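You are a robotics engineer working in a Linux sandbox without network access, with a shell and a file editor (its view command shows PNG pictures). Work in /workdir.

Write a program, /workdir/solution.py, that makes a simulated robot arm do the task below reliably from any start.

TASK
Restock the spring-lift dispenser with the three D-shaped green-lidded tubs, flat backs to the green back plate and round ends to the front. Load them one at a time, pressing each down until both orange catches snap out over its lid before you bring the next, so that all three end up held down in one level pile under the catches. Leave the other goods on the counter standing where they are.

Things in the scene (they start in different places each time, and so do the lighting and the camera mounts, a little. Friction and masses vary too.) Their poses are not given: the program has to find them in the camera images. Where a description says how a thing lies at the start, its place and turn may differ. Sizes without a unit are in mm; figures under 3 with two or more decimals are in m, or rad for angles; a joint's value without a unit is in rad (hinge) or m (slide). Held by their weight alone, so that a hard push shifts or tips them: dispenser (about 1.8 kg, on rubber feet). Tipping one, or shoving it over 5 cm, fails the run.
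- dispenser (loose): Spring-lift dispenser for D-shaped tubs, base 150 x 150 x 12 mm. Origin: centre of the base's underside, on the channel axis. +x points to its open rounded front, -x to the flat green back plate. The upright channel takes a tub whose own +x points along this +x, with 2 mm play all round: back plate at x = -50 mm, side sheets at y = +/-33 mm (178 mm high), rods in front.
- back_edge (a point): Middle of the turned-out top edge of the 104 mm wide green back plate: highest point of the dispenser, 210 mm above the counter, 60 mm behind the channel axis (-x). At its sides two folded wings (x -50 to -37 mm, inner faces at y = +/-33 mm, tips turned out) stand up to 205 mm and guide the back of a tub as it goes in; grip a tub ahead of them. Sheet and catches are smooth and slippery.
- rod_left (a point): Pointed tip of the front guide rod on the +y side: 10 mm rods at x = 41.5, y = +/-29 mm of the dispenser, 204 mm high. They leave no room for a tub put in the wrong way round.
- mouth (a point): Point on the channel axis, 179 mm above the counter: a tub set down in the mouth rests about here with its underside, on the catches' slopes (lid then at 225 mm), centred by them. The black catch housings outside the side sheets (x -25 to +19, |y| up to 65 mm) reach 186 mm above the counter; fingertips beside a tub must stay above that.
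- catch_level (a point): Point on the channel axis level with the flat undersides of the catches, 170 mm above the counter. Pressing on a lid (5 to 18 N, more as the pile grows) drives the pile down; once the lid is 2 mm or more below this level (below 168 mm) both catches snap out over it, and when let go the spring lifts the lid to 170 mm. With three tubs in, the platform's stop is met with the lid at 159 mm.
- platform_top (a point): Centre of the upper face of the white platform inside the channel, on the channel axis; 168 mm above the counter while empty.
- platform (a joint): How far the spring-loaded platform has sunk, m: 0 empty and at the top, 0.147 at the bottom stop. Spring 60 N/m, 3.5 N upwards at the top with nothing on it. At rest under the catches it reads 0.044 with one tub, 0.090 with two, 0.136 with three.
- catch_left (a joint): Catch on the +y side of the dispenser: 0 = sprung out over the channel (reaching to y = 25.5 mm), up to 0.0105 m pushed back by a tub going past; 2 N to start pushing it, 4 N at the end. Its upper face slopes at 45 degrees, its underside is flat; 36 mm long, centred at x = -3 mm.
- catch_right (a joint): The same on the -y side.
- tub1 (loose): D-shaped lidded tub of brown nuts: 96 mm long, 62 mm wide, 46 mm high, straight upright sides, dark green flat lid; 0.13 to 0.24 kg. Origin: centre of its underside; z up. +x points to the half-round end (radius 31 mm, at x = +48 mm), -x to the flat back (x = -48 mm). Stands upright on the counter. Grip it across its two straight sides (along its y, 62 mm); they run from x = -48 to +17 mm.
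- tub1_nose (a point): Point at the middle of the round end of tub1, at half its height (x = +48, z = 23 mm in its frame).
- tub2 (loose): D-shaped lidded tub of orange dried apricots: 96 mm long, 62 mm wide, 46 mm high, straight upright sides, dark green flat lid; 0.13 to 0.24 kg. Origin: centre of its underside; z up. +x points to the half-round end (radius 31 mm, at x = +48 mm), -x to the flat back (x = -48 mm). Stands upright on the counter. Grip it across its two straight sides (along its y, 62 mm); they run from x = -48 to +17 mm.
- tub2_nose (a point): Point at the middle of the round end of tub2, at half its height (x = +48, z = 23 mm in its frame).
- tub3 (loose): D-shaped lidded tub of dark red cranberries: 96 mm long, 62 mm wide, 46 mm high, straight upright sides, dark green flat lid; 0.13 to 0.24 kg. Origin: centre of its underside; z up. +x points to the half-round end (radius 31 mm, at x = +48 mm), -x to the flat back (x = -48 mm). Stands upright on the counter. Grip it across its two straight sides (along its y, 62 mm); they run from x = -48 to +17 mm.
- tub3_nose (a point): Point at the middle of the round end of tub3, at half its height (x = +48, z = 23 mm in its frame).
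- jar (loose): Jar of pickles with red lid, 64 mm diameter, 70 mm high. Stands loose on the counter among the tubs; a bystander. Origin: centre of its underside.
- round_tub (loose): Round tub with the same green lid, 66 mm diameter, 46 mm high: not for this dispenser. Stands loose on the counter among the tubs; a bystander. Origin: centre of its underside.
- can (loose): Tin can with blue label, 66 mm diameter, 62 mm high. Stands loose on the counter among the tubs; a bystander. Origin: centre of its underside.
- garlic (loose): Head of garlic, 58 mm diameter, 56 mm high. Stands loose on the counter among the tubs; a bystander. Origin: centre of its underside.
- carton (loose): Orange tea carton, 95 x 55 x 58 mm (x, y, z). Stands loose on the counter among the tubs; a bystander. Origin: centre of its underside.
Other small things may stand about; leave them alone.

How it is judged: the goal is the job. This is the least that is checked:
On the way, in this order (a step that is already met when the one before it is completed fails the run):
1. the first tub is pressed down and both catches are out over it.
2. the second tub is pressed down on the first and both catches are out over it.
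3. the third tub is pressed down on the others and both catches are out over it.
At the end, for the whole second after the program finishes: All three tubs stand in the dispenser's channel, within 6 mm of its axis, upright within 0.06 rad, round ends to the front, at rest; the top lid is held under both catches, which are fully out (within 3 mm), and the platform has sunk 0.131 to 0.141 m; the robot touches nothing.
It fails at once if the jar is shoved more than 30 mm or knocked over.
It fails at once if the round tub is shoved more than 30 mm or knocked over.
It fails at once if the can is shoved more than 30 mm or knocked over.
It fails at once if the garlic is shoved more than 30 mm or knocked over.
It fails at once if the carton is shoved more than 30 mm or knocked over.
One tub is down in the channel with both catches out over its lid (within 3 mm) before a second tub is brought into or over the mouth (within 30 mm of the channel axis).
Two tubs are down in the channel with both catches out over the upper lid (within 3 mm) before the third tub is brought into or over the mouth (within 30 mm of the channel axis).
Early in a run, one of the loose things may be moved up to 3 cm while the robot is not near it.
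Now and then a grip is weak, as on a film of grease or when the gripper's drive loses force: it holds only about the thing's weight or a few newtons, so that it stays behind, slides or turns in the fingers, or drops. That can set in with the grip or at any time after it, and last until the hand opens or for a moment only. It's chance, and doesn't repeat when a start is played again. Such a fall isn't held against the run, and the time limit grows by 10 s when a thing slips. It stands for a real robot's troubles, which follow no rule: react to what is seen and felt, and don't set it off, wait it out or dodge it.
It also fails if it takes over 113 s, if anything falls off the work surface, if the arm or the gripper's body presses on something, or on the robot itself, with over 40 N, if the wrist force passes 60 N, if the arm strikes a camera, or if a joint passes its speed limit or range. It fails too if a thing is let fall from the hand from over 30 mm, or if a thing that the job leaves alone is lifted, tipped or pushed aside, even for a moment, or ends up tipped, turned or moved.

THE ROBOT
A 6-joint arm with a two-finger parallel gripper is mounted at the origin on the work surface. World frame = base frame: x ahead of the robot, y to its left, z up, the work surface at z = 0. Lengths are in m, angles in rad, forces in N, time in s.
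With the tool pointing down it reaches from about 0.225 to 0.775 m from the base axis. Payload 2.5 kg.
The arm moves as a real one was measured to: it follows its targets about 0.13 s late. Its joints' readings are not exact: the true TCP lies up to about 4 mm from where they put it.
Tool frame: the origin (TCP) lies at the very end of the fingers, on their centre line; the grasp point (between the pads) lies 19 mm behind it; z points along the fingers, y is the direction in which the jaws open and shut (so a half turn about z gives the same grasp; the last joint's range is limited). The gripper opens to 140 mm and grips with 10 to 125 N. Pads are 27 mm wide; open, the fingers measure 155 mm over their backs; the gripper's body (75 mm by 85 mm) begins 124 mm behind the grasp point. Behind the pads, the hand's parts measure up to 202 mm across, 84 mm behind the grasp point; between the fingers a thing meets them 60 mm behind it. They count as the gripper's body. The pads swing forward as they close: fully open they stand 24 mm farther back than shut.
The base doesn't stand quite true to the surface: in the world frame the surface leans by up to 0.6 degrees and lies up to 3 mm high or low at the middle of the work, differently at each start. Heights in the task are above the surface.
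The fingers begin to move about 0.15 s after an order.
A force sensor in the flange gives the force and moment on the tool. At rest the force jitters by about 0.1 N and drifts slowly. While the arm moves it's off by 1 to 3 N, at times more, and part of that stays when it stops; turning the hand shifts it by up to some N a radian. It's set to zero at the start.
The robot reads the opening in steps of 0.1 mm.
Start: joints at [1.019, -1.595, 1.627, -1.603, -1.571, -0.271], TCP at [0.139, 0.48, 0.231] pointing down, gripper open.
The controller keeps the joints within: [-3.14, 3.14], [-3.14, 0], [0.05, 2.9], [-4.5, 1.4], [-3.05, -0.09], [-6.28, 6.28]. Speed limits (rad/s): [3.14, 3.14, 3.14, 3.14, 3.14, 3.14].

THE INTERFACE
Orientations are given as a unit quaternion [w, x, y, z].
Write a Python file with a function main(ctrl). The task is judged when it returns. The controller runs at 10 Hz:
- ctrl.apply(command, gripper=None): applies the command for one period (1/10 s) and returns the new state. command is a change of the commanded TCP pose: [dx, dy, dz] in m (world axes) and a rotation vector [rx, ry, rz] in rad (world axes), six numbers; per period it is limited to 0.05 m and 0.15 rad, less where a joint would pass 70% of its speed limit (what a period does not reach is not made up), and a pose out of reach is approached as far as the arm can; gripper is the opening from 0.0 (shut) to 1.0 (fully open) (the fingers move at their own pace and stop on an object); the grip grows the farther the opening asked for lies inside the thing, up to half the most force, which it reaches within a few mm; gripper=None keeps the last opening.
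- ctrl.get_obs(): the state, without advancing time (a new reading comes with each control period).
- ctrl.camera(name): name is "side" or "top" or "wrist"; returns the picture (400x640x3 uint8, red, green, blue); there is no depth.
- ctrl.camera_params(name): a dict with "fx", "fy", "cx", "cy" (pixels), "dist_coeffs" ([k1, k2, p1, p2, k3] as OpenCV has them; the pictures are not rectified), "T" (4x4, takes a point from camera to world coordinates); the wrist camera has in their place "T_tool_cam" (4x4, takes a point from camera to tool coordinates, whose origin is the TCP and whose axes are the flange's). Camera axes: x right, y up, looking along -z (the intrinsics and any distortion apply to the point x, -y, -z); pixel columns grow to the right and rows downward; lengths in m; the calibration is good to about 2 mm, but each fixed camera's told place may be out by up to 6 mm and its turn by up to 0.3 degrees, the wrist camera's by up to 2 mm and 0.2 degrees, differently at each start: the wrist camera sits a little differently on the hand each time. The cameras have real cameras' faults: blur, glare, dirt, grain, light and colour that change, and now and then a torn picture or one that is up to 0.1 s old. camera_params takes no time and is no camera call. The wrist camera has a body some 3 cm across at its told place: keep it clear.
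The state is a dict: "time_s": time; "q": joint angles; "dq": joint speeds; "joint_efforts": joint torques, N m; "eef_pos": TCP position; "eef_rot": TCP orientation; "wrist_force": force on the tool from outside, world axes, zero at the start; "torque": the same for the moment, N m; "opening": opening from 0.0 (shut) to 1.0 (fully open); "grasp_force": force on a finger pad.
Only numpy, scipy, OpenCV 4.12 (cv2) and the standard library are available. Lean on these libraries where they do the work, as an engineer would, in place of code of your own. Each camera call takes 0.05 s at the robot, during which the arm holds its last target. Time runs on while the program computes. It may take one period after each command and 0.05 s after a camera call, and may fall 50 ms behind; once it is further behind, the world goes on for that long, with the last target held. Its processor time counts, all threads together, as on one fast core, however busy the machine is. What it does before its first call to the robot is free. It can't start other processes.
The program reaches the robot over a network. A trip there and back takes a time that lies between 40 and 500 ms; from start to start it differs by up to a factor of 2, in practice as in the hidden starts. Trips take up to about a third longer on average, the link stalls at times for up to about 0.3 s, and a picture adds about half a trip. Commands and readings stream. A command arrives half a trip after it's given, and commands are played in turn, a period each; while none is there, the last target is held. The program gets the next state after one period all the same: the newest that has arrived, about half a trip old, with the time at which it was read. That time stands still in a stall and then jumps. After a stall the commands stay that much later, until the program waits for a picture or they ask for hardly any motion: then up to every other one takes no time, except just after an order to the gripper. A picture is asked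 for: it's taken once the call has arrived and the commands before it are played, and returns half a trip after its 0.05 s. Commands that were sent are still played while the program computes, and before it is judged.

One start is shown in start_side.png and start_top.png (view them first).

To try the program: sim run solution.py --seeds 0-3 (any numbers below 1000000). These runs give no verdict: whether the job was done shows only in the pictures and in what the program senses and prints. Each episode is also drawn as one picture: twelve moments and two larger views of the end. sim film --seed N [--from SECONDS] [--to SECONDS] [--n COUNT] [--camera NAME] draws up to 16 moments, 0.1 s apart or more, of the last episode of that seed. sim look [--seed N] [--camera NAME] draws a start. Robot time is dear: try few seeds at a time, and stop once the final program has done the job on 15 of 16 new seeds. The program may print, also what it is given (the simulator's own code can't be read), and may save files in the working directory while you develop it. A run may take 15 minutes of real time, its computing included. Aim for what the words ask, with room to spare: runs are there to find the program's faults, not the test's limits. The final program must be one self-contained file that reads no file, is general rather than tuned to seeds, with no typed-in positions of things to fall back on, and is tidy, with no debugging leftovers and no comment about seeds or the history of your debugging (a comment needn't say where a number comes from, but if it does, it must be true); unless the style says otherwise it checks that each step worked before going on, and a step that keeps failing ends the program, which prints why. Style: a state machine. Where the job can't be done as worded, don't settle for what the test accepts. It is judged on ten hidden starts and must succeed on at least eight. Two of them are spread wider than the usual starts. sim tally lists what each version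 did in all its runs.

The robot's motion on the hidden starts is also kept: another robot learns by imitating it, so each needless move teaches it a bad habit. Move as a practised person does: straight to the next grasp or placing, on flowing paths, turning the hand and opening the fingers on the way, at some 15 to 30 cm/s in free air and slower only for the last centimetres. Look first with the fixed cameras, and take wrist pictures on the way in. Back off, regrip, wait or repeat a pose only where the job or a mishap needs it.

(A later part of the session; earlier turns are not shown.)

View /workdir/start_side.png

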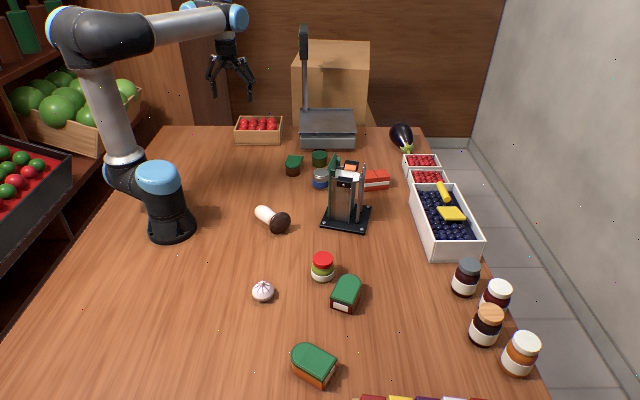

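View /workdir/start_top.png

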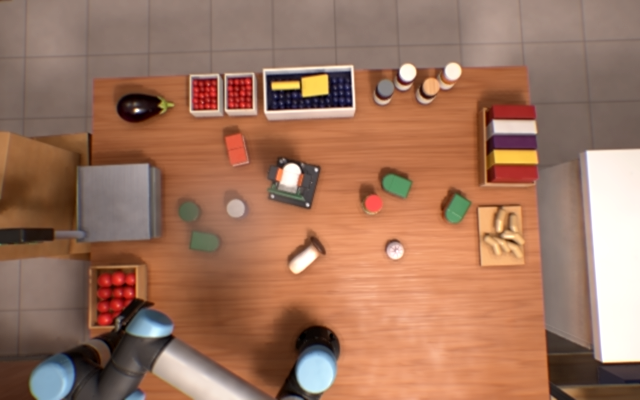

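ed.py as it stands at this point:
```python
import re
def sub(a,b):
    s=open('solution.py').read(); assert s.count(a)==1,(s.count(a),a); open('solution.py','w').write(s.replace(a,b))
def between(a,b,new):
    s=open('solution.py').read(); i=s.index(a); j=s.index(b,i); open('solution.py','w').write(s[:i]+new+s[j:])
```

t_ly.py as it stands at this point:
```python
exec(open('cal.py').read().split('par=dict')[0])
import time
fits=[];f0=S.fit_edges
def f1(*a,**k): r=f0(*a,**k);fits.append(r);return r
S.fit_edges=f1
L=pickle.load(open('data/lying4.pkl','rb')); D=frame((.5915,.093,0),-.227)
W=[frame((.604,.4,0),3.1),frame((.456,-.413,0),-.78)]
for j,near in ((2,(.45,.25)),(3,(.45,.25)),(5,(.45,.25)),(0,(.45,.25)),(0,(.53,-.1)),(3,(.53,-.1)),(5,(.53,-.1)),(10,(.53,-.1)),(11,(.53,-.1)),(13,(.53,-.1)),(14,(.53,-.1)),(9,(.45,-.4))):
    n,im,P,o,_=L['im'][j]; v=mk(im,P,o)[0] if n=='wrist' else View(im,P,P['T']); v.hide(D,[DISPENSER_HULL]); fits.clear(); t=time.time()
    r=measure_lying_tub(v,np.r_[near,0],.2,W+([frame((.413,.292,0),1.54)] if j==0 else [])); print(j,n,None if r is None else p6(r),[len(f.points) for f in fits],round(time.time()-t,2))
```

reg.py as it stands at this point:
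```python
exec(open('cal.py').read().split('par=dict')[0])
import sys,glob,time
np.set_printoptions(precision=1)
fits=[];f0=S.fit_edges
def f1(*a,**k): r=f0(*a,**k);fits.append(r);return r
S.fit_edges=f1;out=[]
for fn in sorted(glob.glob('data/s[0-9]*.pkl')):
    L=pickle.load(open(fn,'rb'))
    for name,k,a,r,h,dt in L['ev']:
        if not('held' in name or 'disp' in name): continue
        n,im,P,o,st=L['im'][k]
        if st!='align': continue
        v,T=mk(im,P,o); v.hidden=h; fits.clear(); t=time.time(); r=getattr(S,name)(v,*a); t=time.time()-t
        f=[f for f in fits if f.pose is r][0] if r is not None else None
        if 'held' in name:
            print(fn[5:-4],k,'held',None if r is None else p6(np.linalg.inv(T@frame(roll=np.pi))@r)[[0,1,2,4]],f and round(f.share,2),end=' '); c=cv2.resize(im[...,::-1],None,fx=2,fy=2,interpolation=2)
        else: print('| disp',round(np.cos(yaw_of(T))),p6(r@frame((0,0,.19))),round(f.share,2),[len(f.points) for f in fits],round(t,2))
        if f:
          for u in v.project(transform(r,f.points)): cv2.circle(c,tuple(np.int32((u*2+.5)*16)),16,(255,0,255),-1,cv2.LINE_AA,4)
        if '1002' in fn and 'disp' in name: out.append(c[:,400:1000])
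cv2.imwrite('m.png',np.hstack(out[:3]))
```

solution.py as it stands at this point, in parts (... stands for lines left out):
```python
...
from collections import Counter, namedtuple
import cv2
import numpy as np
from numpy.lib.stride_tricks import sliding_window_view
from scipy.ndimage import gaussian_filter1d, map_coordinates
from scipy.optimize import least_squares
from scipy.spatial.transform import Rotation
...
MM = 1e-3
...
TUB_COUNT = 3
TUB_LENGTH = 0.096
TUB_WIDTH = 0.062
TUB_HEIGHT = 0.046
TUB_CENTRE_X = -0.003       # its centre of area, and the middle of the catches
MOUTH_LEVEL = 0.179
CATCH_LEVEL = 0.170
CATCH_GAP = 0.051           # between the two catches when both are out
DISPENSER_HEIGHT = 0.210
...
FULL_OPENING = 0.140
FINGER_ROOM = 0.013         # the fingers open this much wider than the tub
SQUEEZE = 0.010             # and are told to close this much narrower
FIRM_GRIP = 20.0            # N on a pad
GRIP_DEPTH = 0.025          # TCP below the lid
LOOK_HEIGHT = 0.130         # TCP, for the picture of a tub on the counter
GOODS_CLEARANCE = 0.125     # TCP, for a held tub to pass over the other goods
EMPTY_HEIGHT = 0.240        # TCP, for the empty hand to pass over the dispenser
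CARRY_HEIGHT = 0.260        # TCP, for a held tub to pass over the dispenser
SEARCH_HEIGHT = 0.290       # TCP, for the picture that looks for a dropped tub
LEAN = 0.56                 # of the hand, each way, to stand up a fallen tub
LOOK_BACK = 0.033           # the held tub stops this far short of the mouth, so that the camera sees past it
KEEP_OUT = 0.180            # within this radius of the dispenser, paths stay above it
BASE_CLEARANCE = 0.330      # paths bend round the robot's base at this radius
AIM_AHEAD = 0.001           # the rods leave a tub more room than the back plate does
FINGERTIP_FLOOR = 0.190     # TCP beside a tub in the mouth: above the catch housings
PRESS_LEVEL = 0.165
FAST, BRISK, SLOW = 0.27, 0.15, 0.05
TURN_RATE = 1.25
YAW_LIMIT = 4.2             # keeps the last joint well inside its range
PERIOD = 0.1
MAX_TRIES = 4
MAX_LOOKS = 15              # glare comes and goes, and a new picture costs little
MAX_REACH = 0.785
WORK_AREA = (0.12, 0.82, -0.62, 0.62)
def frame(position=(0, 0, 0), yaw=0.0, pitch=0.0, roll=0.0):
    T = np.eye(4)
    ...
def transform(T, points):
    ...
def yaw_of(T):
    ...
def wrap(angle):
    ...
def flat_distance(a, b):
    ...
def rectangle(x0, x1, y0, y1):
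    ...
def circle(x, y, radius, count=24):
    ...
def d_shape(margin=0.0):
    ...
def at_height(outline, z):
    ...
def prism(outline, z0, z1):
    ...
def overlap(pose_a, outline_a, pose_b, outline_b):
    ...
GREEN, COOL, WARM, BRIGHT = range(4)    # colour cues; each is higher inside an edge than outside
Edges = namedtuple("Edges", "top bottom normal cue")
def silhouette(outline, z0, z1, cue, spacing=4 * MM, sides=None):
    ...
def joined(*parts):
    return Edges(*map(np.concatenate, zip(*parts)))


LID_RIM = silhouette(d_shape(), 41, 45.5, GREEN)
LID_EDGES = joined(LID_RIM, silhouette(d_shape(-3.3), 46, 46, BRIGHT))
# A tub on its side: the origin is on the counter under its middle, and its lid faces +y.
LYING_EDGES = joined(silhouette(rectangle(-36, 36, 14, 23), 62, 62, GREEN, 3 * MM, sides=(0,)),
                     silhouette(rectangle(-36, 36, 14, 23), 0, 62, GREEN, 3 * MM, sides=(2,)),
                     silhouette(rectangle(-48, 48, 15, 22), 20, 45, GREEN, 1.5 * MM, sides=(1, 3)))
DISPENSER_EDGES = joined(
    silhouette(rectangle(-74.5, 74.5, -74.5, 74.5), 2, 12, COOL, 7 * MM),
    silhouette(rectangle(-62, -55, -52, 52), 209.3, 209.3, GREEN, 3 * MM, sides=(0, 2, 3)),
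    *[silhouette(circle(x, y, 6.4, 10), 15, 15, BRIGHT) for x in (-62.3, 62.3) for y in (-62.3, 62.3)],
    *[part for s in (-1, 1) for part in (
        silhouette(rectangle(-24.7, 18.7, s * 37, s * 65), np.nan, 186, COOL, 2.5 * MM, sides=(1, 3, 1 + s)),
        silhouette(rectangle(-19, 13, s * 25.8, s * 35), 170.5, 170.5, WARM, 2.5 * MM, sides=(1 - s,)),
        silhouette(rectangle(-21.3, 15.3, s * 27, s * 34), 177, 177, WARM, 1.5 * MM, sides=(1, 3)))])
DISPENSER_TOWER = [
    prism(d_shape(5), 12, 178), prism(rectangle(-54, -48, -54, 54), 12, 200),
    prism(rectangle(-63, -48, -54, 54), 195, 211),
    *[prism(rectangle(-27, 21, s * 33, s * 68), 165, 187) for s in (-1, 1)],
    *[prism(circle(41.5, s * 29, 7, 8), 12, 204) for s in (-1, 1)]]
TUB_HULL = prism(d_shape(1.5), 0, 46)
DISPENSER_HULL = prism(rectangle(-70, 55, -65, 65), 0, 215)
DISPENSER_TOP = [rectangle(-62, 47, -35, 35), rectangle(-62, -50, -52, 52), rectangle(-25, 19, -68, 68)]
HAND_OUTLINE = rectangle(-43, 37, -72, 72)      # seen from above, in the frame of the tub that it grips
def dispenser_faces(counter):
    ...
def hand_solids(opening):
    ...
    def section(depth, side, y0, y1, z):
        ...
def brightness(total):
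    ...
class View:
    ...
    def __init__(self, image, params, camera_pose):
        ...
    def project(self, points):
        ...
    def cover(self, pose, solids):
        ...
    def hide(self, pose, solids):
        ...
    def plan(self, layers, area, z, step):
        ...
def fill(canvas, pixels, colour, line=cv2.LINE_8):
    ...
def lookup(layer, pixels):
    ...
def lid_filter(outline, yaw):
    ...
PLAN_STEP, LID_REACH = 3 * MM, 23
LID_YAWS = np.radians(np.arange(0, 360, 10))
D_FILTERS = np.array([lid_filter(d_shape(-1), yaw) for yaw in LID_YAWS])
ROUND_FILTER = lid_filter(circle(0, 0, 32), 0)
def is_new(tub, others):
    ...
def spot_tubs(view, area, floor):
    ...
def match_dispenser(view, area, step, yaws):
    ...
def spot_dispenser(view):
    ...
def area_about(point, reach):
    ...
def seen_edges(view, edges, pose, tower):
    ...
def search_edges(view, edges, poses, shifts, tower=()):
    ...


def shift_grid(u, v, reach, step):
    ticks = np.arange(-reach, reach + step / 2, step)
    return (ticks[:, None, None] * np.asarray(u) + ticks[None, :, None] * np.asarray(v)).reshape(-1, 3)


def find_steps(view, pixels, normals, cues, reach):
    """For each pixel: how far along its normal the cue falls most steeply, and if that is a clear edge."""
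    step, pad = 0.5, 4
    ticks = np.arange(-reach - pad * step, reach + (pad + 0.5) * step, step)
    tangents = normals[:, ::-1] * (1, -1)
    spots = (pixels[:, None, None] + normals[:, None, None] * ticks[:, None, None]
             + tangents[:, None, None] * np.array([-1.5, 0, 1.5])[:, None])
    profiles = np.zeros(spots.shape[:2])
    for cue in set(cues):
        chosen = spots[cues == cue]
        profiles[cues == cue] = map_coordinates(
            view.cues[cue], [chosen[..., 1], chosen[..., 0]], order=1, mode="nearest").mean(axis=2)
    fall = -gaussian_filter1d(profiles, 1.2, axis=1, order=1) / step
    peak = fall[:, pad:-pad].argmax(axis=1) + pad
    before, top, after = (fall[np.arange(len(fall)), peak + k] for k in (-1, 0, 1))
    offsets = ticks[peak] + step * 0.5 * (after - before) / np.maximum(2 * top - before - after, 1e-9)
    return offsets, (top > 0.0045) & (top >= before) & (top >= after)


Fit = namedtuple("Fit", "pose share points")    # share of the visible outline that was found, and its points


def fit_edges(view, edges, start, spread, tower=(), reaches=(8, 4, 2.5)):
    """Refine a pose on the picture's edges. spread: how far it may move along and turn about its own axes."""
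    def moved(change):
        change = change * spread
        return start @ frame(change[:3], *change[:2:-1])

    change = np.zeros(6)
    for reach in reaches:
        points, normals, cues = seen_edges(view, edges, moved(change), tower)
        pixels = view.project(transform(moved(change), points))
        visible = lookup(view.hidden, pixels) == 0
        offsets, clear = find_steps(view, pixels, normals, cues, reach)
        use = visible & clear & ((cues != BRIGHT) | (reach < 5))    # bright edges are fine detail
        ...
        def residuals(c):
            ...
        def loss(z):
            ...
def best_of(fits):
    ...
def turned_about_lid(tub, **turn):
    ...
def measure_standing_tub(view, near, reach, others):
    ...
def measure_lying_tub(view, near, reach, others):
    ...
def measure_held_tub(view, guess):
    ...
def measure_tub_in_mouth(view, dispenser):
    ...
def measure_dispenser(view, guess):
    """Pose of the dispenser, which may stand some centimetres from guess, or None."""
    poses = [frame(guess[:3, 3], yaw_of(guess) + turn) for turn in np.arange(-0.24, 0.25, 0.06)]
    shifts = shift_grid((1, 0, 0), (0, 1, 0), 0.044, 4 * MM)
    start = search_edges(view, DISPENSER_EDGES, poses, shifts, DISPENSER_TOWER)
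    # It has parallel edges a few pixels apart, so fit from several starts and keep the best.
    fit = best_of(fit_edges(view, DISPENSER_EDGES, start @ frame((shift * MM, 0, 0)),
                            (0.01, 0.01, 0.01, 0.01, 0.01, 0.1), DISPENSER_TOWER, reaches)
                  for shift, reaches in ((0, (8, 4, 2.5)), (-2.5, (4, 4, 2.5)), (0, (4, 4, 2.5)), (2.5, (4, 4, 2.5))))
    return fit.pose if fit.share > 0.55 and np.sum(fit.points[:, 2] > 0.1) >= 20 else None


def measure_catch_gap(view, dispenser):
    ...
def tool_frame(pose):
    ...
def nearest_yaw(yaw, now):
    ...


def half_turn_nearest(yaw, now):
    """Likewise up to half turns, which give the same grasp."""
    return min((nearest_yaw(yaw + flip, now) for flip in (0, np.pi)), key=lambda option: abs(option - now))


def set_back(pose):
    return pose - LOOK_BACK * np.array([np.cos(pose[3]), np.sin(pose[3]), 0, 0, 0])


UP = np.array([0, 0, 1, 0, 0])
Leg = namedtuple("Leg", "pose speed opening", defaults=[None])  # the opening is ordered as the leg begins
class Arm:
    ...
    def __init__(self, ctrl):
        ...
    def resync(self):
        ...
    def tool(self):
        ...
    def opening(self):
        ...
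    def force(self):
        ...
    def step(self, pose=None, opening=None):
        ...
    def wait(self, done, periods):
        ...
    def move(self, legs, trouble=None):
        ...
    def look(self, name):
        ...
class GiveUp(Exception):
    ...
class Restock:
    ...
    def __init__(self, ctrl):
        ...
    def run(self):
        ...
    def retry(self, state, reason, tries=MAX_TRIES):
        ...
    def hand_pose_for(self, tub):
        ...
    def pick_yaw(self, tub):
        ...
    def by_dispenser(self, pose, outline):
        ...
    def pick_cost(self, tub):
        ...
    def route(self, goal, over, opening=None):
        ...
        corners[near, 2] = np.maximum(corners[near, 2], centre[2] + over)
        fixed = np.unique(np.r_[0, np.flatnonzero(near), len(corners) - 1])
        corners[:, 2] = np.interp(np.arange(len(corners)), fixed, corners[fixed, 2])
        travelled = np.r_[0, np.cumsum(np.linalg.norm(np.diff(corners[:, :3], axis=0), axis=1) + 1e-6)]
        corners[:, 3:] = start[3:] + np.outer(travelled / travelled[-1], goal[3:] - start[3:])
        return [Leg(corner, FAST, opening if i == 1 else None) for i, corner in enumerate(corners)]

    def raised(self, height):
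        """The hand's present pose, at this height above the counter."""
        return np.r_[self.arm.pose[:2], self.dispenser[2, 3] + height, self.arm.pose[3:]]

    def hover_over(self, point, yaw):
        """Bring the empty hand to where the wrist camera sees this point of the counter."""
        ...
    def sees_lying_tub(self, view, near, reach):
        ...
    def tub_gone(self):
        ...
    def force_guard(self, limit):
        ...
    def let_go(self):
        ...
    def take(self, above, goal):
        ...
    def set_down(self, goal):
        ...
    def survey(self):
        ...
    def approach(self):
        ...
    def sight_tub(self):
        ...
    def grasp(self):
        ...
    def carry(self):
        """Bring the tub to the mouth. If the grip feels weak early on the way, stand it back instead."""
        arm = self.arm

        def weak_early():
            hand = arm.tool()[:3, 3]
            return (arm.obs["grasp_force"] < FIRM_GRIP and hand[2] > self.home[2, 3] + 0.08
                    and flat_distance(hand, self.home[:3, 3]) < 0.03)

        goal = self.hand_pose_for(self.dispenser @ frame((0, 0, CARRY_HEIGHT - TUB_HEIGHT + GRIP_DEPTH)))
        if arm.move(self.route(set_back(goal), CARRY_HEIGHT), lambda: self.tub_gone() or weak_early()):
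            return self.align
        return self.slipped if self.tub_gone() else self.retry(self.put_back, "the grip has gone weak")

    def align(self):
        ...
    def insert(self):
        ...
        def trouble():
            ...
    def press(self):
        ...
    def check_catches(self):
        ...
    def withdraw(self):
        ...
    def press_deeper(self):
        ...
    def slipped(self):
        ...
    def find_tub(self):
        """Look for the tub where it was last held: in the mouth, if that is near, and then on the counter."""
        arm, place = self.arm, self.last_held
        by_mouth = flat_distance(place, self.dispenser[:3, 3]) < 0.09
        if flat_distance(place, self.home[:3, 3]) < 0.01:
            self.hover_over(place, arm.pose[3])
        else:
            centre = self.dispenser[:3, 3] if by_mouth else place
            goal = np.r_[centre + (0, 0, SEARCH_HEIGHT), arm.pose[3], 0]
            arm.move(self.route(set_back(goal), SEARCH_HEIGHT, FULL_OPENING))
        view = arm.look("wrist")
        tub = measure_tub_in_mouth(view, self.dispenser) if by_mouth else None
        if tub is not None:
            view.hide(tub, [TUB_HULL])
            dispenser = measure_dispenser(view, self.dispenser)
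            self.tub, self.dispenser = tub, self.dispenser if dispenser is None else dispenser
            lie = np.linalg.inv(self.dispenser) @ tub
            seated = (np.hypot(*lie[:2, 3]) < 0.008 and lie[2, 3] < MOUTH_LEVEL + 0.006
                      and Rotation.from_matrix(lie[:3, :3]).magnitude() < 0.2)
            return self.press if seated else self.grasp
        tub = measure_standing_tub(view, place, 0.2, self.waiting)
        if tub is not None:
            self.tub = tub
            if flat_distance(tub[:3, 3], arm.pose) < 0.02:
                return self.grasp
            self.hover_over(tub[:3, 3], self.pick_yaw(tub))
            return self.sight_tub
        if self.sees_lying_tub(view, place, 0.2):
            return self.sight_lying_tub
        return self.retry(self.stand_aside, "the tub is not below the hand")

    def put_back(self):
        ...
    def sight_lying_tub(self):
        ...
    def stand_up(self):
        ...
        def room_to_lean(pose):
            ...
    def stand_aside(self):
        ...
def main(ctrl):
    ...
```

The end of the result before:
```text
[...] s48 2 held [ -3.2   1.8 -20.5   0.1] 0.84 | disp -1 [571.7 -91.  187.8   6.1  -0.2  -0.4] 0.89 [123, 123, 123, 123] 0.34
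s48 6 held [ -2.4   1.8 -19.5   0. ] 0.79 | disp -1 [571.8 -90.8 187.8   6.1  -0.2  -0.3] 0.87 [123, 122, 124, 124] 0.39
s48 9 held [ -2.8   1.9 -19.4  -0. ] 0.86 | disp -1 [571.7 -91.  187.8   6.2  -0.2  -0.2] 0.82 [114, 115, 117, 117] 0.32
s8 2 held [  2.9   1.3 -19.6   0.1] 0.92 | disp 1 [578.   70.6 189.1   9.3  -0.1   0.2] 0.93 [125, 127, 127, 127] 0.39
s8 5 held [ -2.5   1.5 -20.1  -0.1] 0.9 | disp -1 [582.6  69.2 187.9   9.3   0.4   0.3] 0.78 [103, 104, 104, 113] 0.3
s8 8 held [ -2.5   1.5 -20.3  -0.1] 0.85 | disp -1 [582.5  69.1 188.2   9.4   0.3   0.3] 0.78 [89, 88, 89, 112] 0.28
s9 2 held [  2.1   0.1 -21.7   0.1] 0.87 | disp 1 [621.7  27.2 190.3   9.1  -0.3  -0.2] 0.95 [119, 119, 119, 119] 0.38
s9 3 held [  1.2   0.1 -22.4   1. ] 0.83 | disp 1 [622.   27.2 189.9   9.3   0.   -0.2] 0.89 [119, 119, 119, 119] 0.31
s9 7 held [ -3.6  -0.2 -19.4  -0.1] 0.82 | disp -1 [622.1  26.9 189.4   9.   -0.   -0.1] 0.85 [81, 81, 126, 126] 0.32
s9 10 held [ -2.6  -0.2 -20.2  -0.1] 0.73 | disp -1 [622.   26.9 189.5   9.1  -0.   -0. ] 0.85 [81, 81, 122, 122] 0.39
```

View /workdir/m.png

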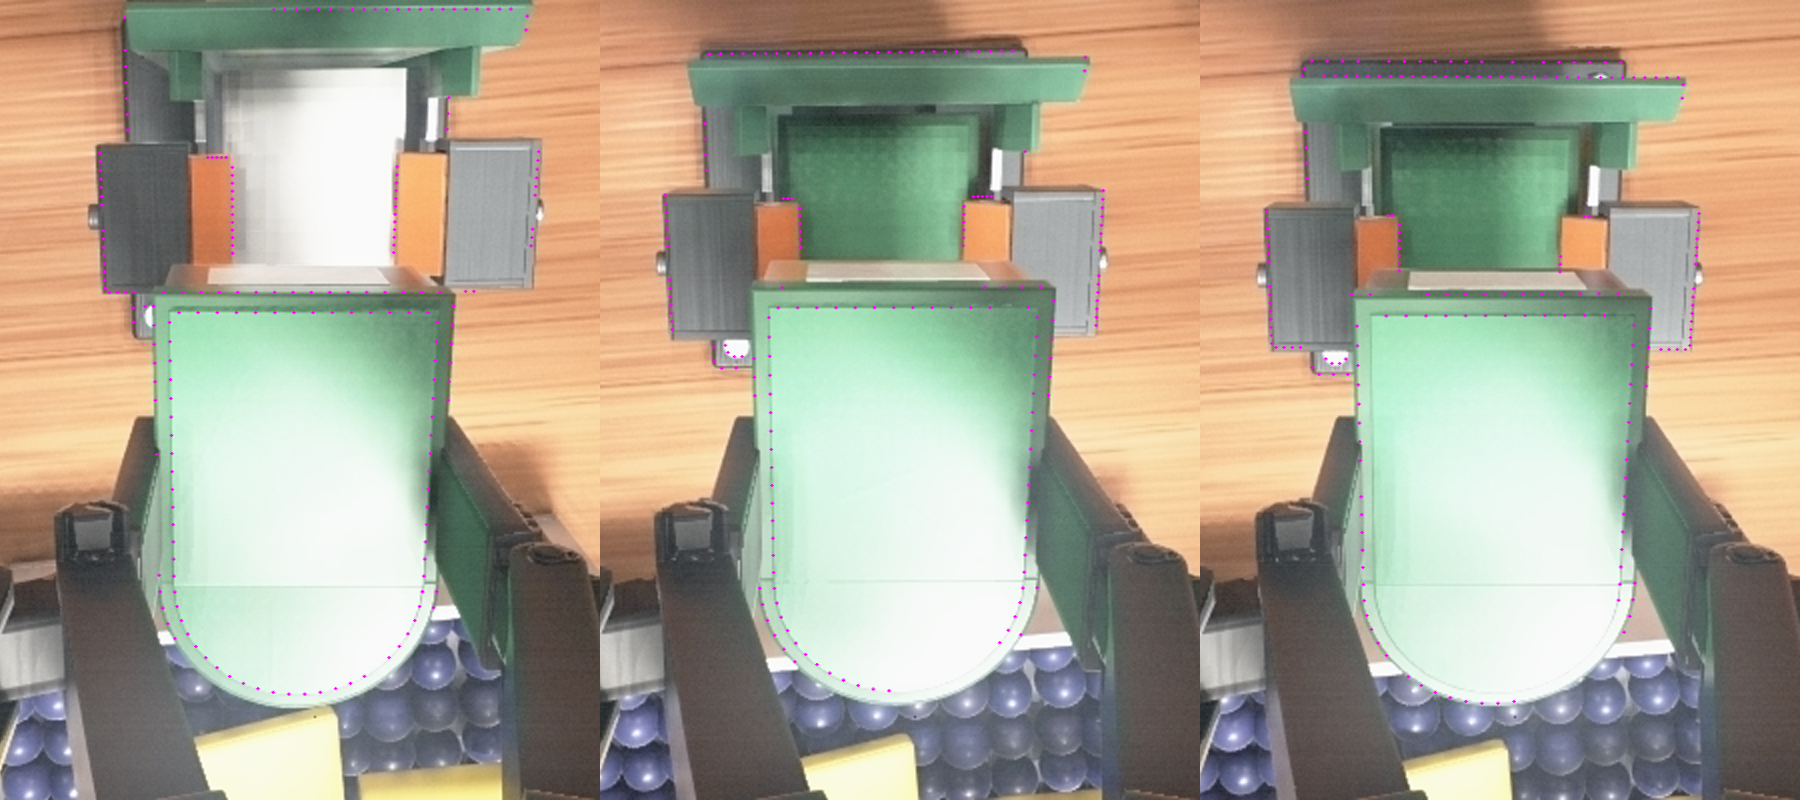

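```bash
cd /workdir; python3 reg.py > r0.txt; python3 - <<'E'
from ed import *
between('    profiles = np.zeros(spots.shape[:2])','Fit = namedtuple','''
    def fall_of(cue, where):
        values = map_coordinates(view.cues[cue], [where[..., 1], where[..., 0]], order=1, mode="nearest")
        return -gaussian_filter1d(values.mean(axis=2), 1.2, axis=1, order=1) / step

    fall = np.zeros(spots.shape[:2])
    for cue in set(cues):
        chosen = cues == cue
        fall[chosen] = fall_of(cue, spots[chosen])
        if cue == GREEN and reach <= FINE_REACH:    # a sheen can wash out the green
            fall[chosen] += 0.4 * np.abs(fall_of(BRIGHT, spots[chosen]))
    is_peak = (fall >= np.roll(fall, 1, axis=1)) & (fall >= np.roll(fall, -1, axis=1)) & (fall > 0.005)
    merit = is_peak * np.sqrt(np.abs(fall)) * np.exp(-(ticks / reach) ** 2)
    rows, peak = np.arange(len(fall)), merit[:, pad:-pad].argmax(axis=1) + pad
    before, top, after = (fall[rows, peak + k] for k in (-1, 0, 1))
    offsets = ticks[peak] + step * 0.5 * (after - before) / np.maximum(2 * top - before - after, 1e-9)
    return offsets, is_peak[rows, peak]


''')
sub('how far along its normal the cue falls most steeply, and if that is a clear edge.','how far along its normal a steep fall of the cue lies, and whether there is one.')
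sub('(reach < 5))    # bright edges are fine detail','(reach <= FINE_REACH))')
sub('def find_steps','FINE_REACH = 4      # pixels; brightness edges are many, so they count only in searches this narrow\n\n\ndef find_steps')
sub('''(2.5, (4, 4, 2.5))))''','''(2.5, (4, 4, 2.5)), (5, (4, 4, 2.5))))''')
between('    fit = best_of(fit_edges(view, DISPENSER_EDGES','    return fit.pose if fit.share > 0.55 and np','''    trials = [(0, (8, 4, 2.5))] + [(shift * MM, (4, 4, 2.5)) for shift in (-2.5, 0, 2.5, 5)]
    fit = best_of(fit_edges(view, DISPENSER_EDGES, start @ frame((shift, 0, 0)),
                            (0.01, 0.01, 0.01, 0.01, 0.01, 0.1), DISPENSER_TOWER, reaches)
                  for shift, reaches in trials)
''')
between('def set_back','UP = ','')
sub('''    def raised(self''','''    def set_back(self, pose):
        """Stop short of pose, so that the wrist camera sees past the hand; less so from the back plate's side."""
        from_front = np.cos(pose[3] - yaw_of(self.dispenser)) > 0
        return pose - (0.033 if from_front else 0.020) * np.array([np.cos(pose[3]), np.sin(pose[3]), 0, 0, 0])

    def raised(self''')
between('LOOK_BACK = ','KEEP_OUT = ','')
s=open('solution.py').read().replace('route(set_back(','route(self.set_back(');open('solution.py','w').write(s)
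E
python3 reg.py; python3 t_ly.py | grep -v side; python3 show.py 3 0 28 4| grep -e mouth -e standing_
```

```text
s0 2 held [  2.4   0.3 -22.8  -0. ] 0.86 | disp 1 [579.1 105.4 194.  -15.3  -0.2   0.4] 0.93 [132, 133, 133, 132, 132] 0.33
s0 3 held [  2.4   0.4 -22.9  -0.1] 0.86 | disp 1 [579.6 105.3 193.6 -14.8  -0.1   0.5] 0.9 [121, 122, 122, 122, 68] 0.33
s0 6 held [ -2.5   0.3 -20.6   0. ] 0.86 | disp -1 [582.4 102.4 194.5 -15.2  -0.3   0.2] 0.84 [112, 119, 112, 111, 56] 0.34
s0 9 held [ -1.3   0.2 -19.8  -0. ] 0.93 | disp -1 [582.3 102.4 194.6 -15.1  -0.3   0.5] 0.85 [110, 120, 110, 110, 45] 0.3
s1 2 held [  2.7   2.2 -20.4   0. ] 0.91 | disp 1 [553.9  52.4 190.5  14.8   0.1   0.2] 0.94 [134, 100, 134, 134, 134] 0.4
s1 5 held [ -3.2   1.9 -20.5   0.1] 0.84 | disp -1 [558.   48.4 191.3  14.7   0.    0.3] 0.9 [127, 77, 127, 113, 77] 0.31
s1 8 held [  3.7   2.3 -19.9   0. ] 0.94 | disp 1 [553.6  52.8 189.8  15.    0.    0.1] 0.85 [112, 112, 112, 112, 69] 0.34
s1 9 held [  3.9   2.3 -19.6  -0.1] 0.94 | disp 1 [553.9  52.7 189.8  14.8   0.    0.1] 0.85 [111, 112, 110, 112, 63] 0.24
s10 2 held [ -3.    2.  -19.8  -0.1] 0.91 | disp -1 [571.9  16.3 190.2 -10.8   0.1   0.3] 0.89 [126, 123, 126, 118, 116] 0.4
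s10 5 held [ -2.8   2.1 -19.5  -0.2] 0.95 | disp -1 [573.9  16.  188.6 -11.    0.8   0.3] 0.88 [114, 87, 117, 126, 64] 0.34
s10 8 held [ -2.5   2.1 -18.9  -0.2] 0.88 | disp -1 [573.8  16.2 188.4 -10.9   0.7   0.3] 0.86 [113, 94, 117, 125, 64] 0.29
s1002 2 held [ -3.2   0.7 -21.   -0.1] 0.92 | disp -1 [616.6  -5.5 190.4  -2.9   0.6  -0.1] 0.85 [81, 83, 83, 105, 105] 0.32
s1002 5 held [ -2.3   0.6 -21.   -0.2] 0.76 | disp -1 [617.3  -5.3 191.   -3.4   0.2  -0.1] 0.77 [91, 109, 110, 109, 79] 0.39
s1002 8 held [ -4.3   0.5 -22.9  -0. ] 0.71 | disp -1 [615.1  -5.5 192.   -3.5  -0.4   0. ] 0.85 [126, 121, 127, 120, 58] 0.32
s1002 9 held [  4.1   0.5 -22.3   8.2] 0.86 | disp -1 [615.1  -5.4 192.5  -3.5  -0.5   0.1] 0.88 [118, 112, 118, 105, 51] 0.35
s11 3 held [ -2.7   0.1 -19.9  -0.2] 0.92 | disp -1 [621.2 -66.  187.5 -14.9  -0.7   0.4] 0.91 [129, 100, 128, 115, 115] 0.35
s11 6 held [ -2.    0.1 -19.6  -0.2] 0.89 | disp -1 [623.1 -66.8 186.  -14.9   0.    0.4] 0.82 [102, 89, 90, 117, 117] 0.31
s11 10 held [  3.5  -0.1 -20.3   0.2] 0.89 | disp 1 [616.  -65.7 187.3 -15.   -0.5   0.2] 0.86 [112, 111, 112, 107, 110] 0.37
s16 2 held [  3.2   0.9 -20.2   0. ] 0.95 | disp 1 [561.6 -91.2 194.7  -4.8   0.   -0.1] 0.9 [131, 130, 130, 130, 74] 0.32
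s16 5 held [ -2.7   1.2 -19.7   0.1] 0.86 | disp -1 [564.9 -93.2 193.5  -4.5  -0.5  -0. ] 0.86 [121, 121, 121, 115, 56] 0.34
s16 9 held [  2.7   0.9 -17.6   0.2] 0.9 | disp 1 [562.  -91.7 194.3  -4.9   0.2   0.1] 0.89 [117, 117, 117, 117, 72] 0.33
s2 2 held [ -3.1   0.2 -20.1   0.1] 0.91 | disp -1 [ 501.4 -130.8  190.   -12.9   -0.2    0.5] 0.92 [131, 81, 131, 131, 130] 0.32
s2 5 held [ -3.6   0.2 -20.9   0.1] 0.82 | disp -1 [ 501.3 -130.8  189.3  -13.    -0.4    0.6] 0.88 [123, 91, 123, 110, 46] 0.31
s2 8 held [ -3.7   0.3 -21.    0.1] 0.83 | disp -1 [ 501.3 -130.7  189.2  -12.9   -0.4    0.6] 0.86 [122, 121, 121, 110, 47] 0.33
s26 2 held [  3.5   1.2 -20.5   0.1] 0.95 | disp 1 [503.3 -70.  189.6   7.   -0.3  -0.2] 0.94 [108, 109, 108, 109, 60] 0.35
s26 5 held [ -2.7   1.3 -19.7  -0.1] 0.87 | disp -1 [509.2 -72.2 189.2   7.1  -0.2  -0.1] 0.9 [125, 81, 125, 114, 114] 0.33
s26 8 held [ -2.6   1.3 -20.2  -0. ] 0.83 | disp -1 [508.9 -72.5 189.3   7.   -0.3  -0.1] 0.88 [125, 112, 126, 115, 39] 0.33
s28 2 held [  3.    1.4 -20.6   0.1] 0.79 | disp 1 [592.7  -6.6 195.2 -14.9  -0.7   0.4] 0.87 [116, 116, 116, 117, 117] 0.38
s28 5 held [ -3.9   1.6 -21.3   0.1] 0.83 | disp -1 [590.1  -8.9 193.1 -14.7   0.2   0.5] 0.84 [120, 120, 121, 104, 53] 0.32
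s28 8 held [ -2.8   1.7 -20.1  -0.2] 0.86 | disp -1 [590.2  -9.  193.5 -14.5  -0.    0.5] 0.77 [108, 78, 109, 109, 106] 0.33
s3 3 held [  2.8   0.9 -21.5   0. ] 0.89 | disp 1 [604.5 -73.  190.2   2.9  -0.7   0.2] 0.93 [120, 127, 123, 118, 99] 0.36
s3 6 held [  2.8   0.9 -21.3   0.1] 0.88 | disp 1 [604.8 -73.  189.4   2.9  -0.7   0.4] 0.82 [110, 110, 110, 98, 80] 0.32
s3 10 held [  3.4   1.5 -24.1  -0.1] 0.92 | disp 1 [605.1 -72.8 190.    2.9  -0.7   0.3] 0.81 [106, 109, 106, 99, 85] 0.35
s3 12 held [ -8.7   2.2 -19.9  34.3] 0.98 s3 14 held [  3.2   1.  -20.8   0. ] 0.88 | disp 1 [604.7 -72.7 189.7   2.9  -0.7   0.3] 0.82 [109, 111, 105, 96, 83] 0.3
s4 5 held [  1.8   0.6 -19.6   0.1] 0.91 | disp 1 [591.2  94.6 190.  -13.    0.3   0.1] 0.92 [133, 130, 133, 133, 109] 0.29
s4 20 held [ -2.5   0.9 -18.8  -0.2] 0.94 | disp -1 [591.6  92.5 189.5 -13.1  -0.    0.2] 0.84 [117, 98, 117, 108, 107] 0.45
s48 2 held [ -3.2   1.9 -20.2   0.1] 0.88 | disp -1 [572.1 -91.  187.4   6.2  -0.1  -0.3] 0.91 [126, 126, 126, 126, 121] 0.3
s48 6 held [ -2.3   1.8 -19.3   0.1] 0.84 | disp -1 [571.9 -90.8 187.8   6.3  -0.1  -0.2] 0.88 [124, 78, 123, 111, 66] 0.38
s48 9 held [ -2.8   1.9 -19.2  -0. ] 0.87 | disp -1 [571.8 -91.  187.9   6.4  -0.1  -0.2] 0.84 [119, 79, 119, 111, 66] 0.35
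s8 2 held [  3.1   1.3 -19.5   0.1] 0.96 | disp 1 [578.   70.6 189.2   9.3  -0.1   0.2] 0.93 [128, 115, 128, 128, 128] 0.32
s8 5 held [ -2.4   1.5 -19.8  -0.1] 0.85 | disp -1 [580.5  68.8 190.2   9.3  -0.4   0.4] 0.86 [122, 113, 123, 116, 52] 0.34
s8 8 held [ -2.6   1.5 -20.1  -0.1] 0.85 | disp -1 [580.2  68.7 190.2   9.4  -0.5   0.4] 0.83 [117, 103, 118, 116, 67] 0.43
s9 2 held [  2.2   0.1 -21.4   0.1] 0.9 | disp 1 [621.7  27.2 190.5   9.1  -0.2  -0.1] 0.96 [119, 120, 119, 119, 90] 0.32
s9 3 held [  1.4   0.1 -22.2   1. ] 0.9 | disp 1 [622.5  27.3 190.4   9.3   0.2  -0.2] 0.92 [120, 120, 123, 123, 79] 0.29
s9 7 held [ -3.6  -0.2 -19.4  -0.1] 0.89 | disp -1 [622.4  27.  189.2   9.2   0.1  -0. ] 0.85 [126, 82, 124, 113, 88] 0.28
s9 10 held [ -2.5  -0.2 -20.1  -0.1] 0.84 | disp -1 [622.4  27.  189.4   9.2   0.1  -0. ] 0.9 [129, 81, 130, 112, 87] 0.31
2 wrist None [0, 16, 21, 17, 15, 21] 1.61
3 top [418.13 291.86   0.    32.84  -0.     0.  ] [58, 29, 33, 33, 30, 32] 1.51
0 top None [22, 29, 21, 25, 29, 26] 1.2
0 top None [17, 19, 29, 27, 29, 23] 1.04
3 top None [17, 22, 29, 28, 29, 23] 1.1
10 wrist [ 536.98 -130.74   -0.07  153.52   -0.     -0.  ] [25, 22, 55, 24, 31, 33] 0.56
11 top None [17, 17, 29, 25, 29, 24] 1.35
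14 wrist [ 519.78 -164.05   -0.17  -27.05   -0.      0.  ] [27, 0, 44, 51, 22, 58] 1.57
9 wrist None [0, 16, 0, 0, 14, 0] 0.73
  1 standing_tub [429.9 337.9  -0.5  99.6  -0.    0. ] [(1.0, 140, 0), (0.53, 74, 0)] 0.05s dq=0.003
  2 standing_tub [428.1 337.6  -0.6  99.5  -0.    0. ] [(1.0, 140, 0), (0.51, 72, 0)] 0.08s dq=0.003
  5 standing_tub [ 422.6 -332.4   -2.4   76.5    0.    -0. ] [(0.95, 131, 0), (0.54, 75, 0)] 0.07s dq=0.003
  7 tub_in_mouth [606.3 -74.  171.6   3.2  -1.7   5.1] [(0.61, 85, 0), (0.58, 81, 0)] 0.61s dq=0.005
  9 standing_tub [ 555.  -334.1   -2.    90.8    0.    -0. ] [(1.0, 140, 0), (0.49, 68, 0)] 0.06s dq=0.003
  11 tub_in_mouth [572.9 -71.7 197.2   3.8  33.2   0.1] [(0.86, 120, 0), (0.61, 85, 0)] 0.67s dq=0.003
  13 standing_tub [ 556.6 -334.4   -2.1   92.3    0.     0. ] [(1.0, 140, 0), (0.49, 68, 0)] 0.06s dq=0.003
  1 standing_tub [624.3 304.4   4.6 107.7   0.   -0. ] [(1.0, 140, 0), (0.51, 72, 0)] 0.05s dq=0.001
  5 standing_tub [ 458.  -187.     1.3 -118.8    0.     0. ] [(0.99, 139, 0), (0.52, 73, 0)] 0.05s dq=0.002
  8 standing_tub [ 452.6 -357.    -0.9  -73.5    0.     0. ] [(0.86, 120, 0), (0.44, 62, 0)] 0.05s dq=0.004
  1 standing_tub [609.2 291.1   2.5  -6.1   0.    0. ] [(0.94, 132, 0), (0.44, 61, 0)] 0.06s dq=0.002
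  4 standing_tub [ 519.9 -361.1    2.4  149.6    0.    -0. ] [(0.94, 132, 0), (0.49, 69, 0)] 0.05s dq=0.004
  7 standing_tub [ 416.8 -494.8    0.5   -7.5   -0.    -0. ] [(0.94, 131, 0), (0.52, 73, 0)] 0.05s dq=0.004
  1 standing_tub [412.8 291.8   1.1  88.4  -0.   -0. ] [(1.0, 140, 0), (0.57, 80, 0)] 0.06s dq=0.003
  2 standing_tub None [(0.34, 43, 0), (0.32, 39, 0)] 0.10s dq=0.002
  4 standing_tub [411.4 290.4   0.7 -90.2   0.   -0. ] [(1.0, 140, 0), (0.53, 74, 0)] 0.06s dq=0.003
  7 standing_tub [603.9 400.9  -0.3 177.4   0.   -0. ] [(0.98, 137, 0), (0.54, 71, 0)] 0.04s dq=0.004
  8 standing_tub None [(0.37, 48, 0), (0.28, 38, 0)] 0.05s dq=0.003
  19 standing_tub [ 456.3 -413.     1.9  -44.6   -0.1   -0. ] [(1.0, 140, 0), (0.52, 73, 0)] 0.05s dq=0.003
```

```bash
cd /workdir; python3 - <<'E'
from ed import *
sub('''209.3, 209.3, GREEN, 3 * MM, sides=(0, 2, 3)),
''','''208.5, 208.5, GREEN, 3 * MM, sides=(0, 2, 3)),
    silhouette(rectangle(-62, -60, -52, 52), 210, 210, BRIGHT, 4 * MM, sides=(1,)),
''')
s=open('reg.py').read()
s=s.replace("round(t,2))\n","""round(t,2),grp(v,r))\n""").replace("for fn in","""def grp(v,r):
    p,nr,cu=seen_edges(v,DISPENSER_EDGES,r,DISPENSER_TOWER); px=v.project(transform(r,p)); off,ok=find_steps(v,px,nr,cu,3); ok&=lookup(v.hidden,px)==0; ok&=abs(nr[:,1])>.8; z=p[:,2]*1e3
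    return np.array([np.median((off*nr[:,1])[ok&m]) if (ok&m).any() else 9 for m in (z<13,abs(z-208.5)<.1,abs(z-210)<.1,abs(z-186)<.1,abs(z-177)<.1)])
for fn in""");open('reg.py','w').write(s)
E
python3 reg.py | sed 's/held.*| disp//' | sort -s -k3,3
```

```text
s0 6  -1 [582.7 102.3 194.4 -15.1  -0.2   0.2] 0.86 [112, 147, 112, 110, 57] 0.37 [ 0.  -1.   0.5  0.   0.8]
s0 9  -1 [582.7 102.3 194.4 -15.1  -0.2   0.5] 0.91 [151, 151, 151, 109, 57] 0.43 [ 0.  -1.   0.5  0.   1. ]
s1 5  -1 [558.4  48.5 191.1  14.7   0.1   0.4] 0.92 [153, 86, 153, 152, 77] 0.49 [ 0.  -1.1  0.5  0.2  0.6]
s10 2  -1 [572.2  16.3 190.  -10.8   0.2   0.3] 0.93 [156, 156, 156, 114, 119] 0.33 [ 0.  -0.8  0.5 -0.1  0.9]
s10 5  -1 [572.1  16.3 190.  -10.8   0.1   0.3] 0.89 [149, 88, 150, 127, 65] 0.33 [-0.  -1.1  0.4  0.3  1.1]
s10 8  -1 [571.9  16.5 190.1 -10.7   0.    0.3] 0.9 [152, 93, 152, 126, 65] 0.3 [-0.1 -1.   0.4 -0.2  1.2]
s1002 2  -1 [615.2  -5.6 191.2  -3.4  -0.1   0.1] 0.89 [107, 108, 108, 102, 77] 0.26 [ 0.2  9.   0.   0.1 -0.5]
s1002 5  -1 [615.5  -5.3 191.6  -3.4  -0.3   0. ] 0.72 [121, 117, 120, 114, 80] 0.31 [-0.  -1.1  0.1 -0.2  0.2]
s1002 8  -1 [615.3  -5.4 191.8  -3.5  -0.4  -0. ] 0.82 [141, 138, 140, 119, 64] 0.3 [-0.  -0.6  1.   0.1  0.5]
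s1002 9  -1 [615.3  -5.4 192.4  -3.4  -0.4   0.1] 0.87 [137, 131, 136, 93, 51] 0.32 [ 0.  -0.7  0.8  0.1 -1.6]
s11 3  -1 [621.5 -65.9 187.6 -14.9  -0.5  -0.2] 0.92 [147, 154, 150, 115, 114] 0.42 [ 0.1 -0.8  0.6 -0.2  0.6]
s11 6  -1 [621.2 -66.3 187.7 -15.   -0.7   0.5] 0.88 [137, 108, 133, 144, 112] 0.37 [ 0.  -0.8  0.6 -0.   1.3]
s16 5  -1 [565.2 -93.2 193.2  -4.5  -0.4  -0. ] 0.87 [143, 146, 144, 115, 58] 0.46 [ 0.1 -0.5  1.  -0.3 -1.6]
s2 2  -1 [ 501.5 -130.8  189.9  -12.9   -0.1    0.5] 0.92 [154, 81, 152, 151, 149] 0.34 [ 0.  -0.2  0.8 -0.2 -0.9]
s2 5  -1 [ 501.5 -130.9  189.3  -13.    -0.3    0.6] 0.9 [152, 82, 152, 148, 59] 0.43 [ 0.1 -0.4  0.7 -0.3 -0.6]
s2 8  -1 [ 501.5 -130.7  189.1  -12.9   -0.4    0.6] 0.88 [149, 148, 148, 109, 46] 0.37 [ 0.2 -0.3  0.8 -0.2 -2. ]
s26 5  -1 [509.3 -72.2 188.9   7.1  -0.2  -0.1] 0.9 [151, 103, 151, 151, 113] 0.38 [ 0.  -0.4  1.  -0.3  0.3]
s26 8  -1 [509.1 -72.4 189.2   7.   -0.3  -0.1] 0.91 [154, 154, 154, 112, 50] 0.4 [ 0.  -0.5  1.  -0.1  0.5]
s28 5  -1 [590.3  -8.9 192.8 -14.5   0.2   0.5] 0.8 [135, 130, 135, 118, 60] 0.5 [-0.2 -0.4  0.4  0.3 -0.1]
s28 8  -1 [590.3  -9.1 193.3 -14.5   0.    0.5] 0.71 [119, 77, 119, 119, 113] 0.42 [-0.  -0.3  0.5 -0.  -0.8]
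s4 20  -1 [591.7  92.5 189.4 -13.1   0.    0.2] 0.88 [147, 110, 142, 142, 108] 0.4 [ 0.  -0.4  0.7 -0.5  1.4]
s48 2  -1 [572.3 -90.9 187.4   6.3  -0.   -0.3] 0.88 [144, 100, 143, 140, 123] 0.46 [ 0.  -0.3  1.4 -0.4 -2.2]
s48 6  -1 [572.1 -90.8 187.6   6.4  -0.1  -0.2] 0.88 [146, 85, 146, 136, 66] 0.31 [-0.1 -0.4  1.1 -0.3 -0.6]
s48 9  -1 [572.1 -91.  187.8   6.5  -0.   -0.2] 0.88 [147, 84, 148, 133, 67] 0.34 [ 0.1 -0.7  1.1 -0.3  0.4]
s8 5  -1 [580.8  68.8 189.8   9.4  -0.2   0.4] 0.92 [153, 148, 150, 116, 52] 0.39 [-0.  -1.   0.5 -0.2  1.2]
s8 8  -1 [580.7  68.8 189.7   9.4  -0.3   0.3] 0.82 [137, 129, 139, 115, 66] 0.35 [ 0.  -1.4  0.5 -0.1  1.4]
s9 7  -1 [622.7  27.  189.1   9.2   0.2  -0. ] 0.88 [153, 84, 150, 151, 88] 0.28 [ 0.1 -0.8  0.6 -0.1  0.6]
s9 10  -1 [622.6  27.  189.2   9.2   0.2  -0. ] 0.91 [153, 84, 154, 113, 89] 0.31 [ 0.1 -0.8  0.6 -0.1  0.6]
s0 2  1 [579.  105.5 194.2 -15.3  -0.2   0.4] 0.9 [130, 133, 130, 132, 103] 0.46 [ 0.  -0.5  1.7  0.1 -0.1]
s0 3  1 [579.6 105.3 193.6 -14.8  -0.1   0.5] 0.9 [121, 122, 122, 122, 66] 0.43 [-0.6  9.   9.  -0.2  0.8]
s1 2  1 [553.9  52.4 190.5  14.8   0.1   0.2] 0.94 [134, 100, 134, 134, 134] 0.36 [-0.4  9.   9.  -0.1  0.1]
s1 8  1 [553.5  52.8 189.9  15.    0.    0.1] 0.84 [112, 112, 112, 112, 69] 0.41 [-0.1  0.1  2.1 -0.2  0.2]
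s1 9  1 [553.7  52.7 189.9  14.7  -0.    0.1] 0.84 [111, 113, 111, 111, 64] 0.47 [-0.2  0.3  2.2 -0.2  0. ]
s11 10  1 [616.  -65.7 187.3 -15.   -0.5   0.2] 0.86 [112, 111, 112, 107, 110] 0.32 [-0.1  9.   9.   0.1  0. ]
s16 2  1 [561.5 -91.2 194.8  -4.7  -0.   -0.1] 0.9 [131, 131, 133, 132, 74] 0.33 [ 0.2  0.6  0.6 -1.1  0.5]
s16 9  1 [562.  -91.7 194.3  -4.9   0.2   0.1] 0.89 [117, 117, 117, 117, 72] 0.4 [ 0.2  9.   9.   0.1 -0.7]
s26 2  1 [503.3 -70.  189.6   7.   -0.3  -0.2] 0.94 [108, 109, 108, 109, 60] 0.3 [-0.3  9.   9.   0.4 -1.2]
s28 2  1 [592.7  -6.6 195.2 -14.9  -0.7   0.4] 0.87 [117, 118, 118, 117, 117] 0.38 [-0.2  9.   9.   0.1 -0.1]
s3 3  1 [604.5 -73.  190.3   3.   -0.7   0.2] 0.92 [120, 127, 123, 118, 99] 0.4 [ 0.1  0.6  9.  -0.9  0.5]
s3 6  1 [604.8 -73.  189.4   2.9  -0.7   0.4] 0.82 [110, 110, 110, 98, 77] 0.43 [ 0.2  9.   9.  -0.3  0.9]
s3 10  1 [605.1 -72.8 190.    2.9  -0.7   0.3] 0.81 [106, 109, 106, 99, 84] 0.38 [ 0.2  9.   9.  -0.3  0.9]
s3 12  1 [604.7 -72.7 189.7   2.9  -0.7   0.3] 0.82 [109, 111, 107, 100, 83] 0.32 [ 0.1  9.   9.  -0.5  0.8]
s4 5  1 [591.2  94.6 190.  -13.    0.3   0.1] 0.92 [133, 129, 133, 133, 107] 0.35 [ 0.2  9.   9.  -0.3  0.6]
s8 2  1 [578.   70.6 189.2   9.3  -0.1   0.2] 0.93 [128, 115, 128, 128, 128] 0.49 [-0.1  9.   9.   0.1 -0.2]
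s9 2  1 [621.7  27.2 190.4   9.   -0.3  -0.1] 0.94 [118, 118, 118, 118, 91] 0.33 [-0.7  1.9  2.7 -0.2  0.5]
s9 3  1 [622.5  27.3 190.4   9.3   0.2  -0.2] 0.92 [120, 120, 123, 123, 79] 0.3 [-0.1  9.   9.   0.2 -1.2]
```

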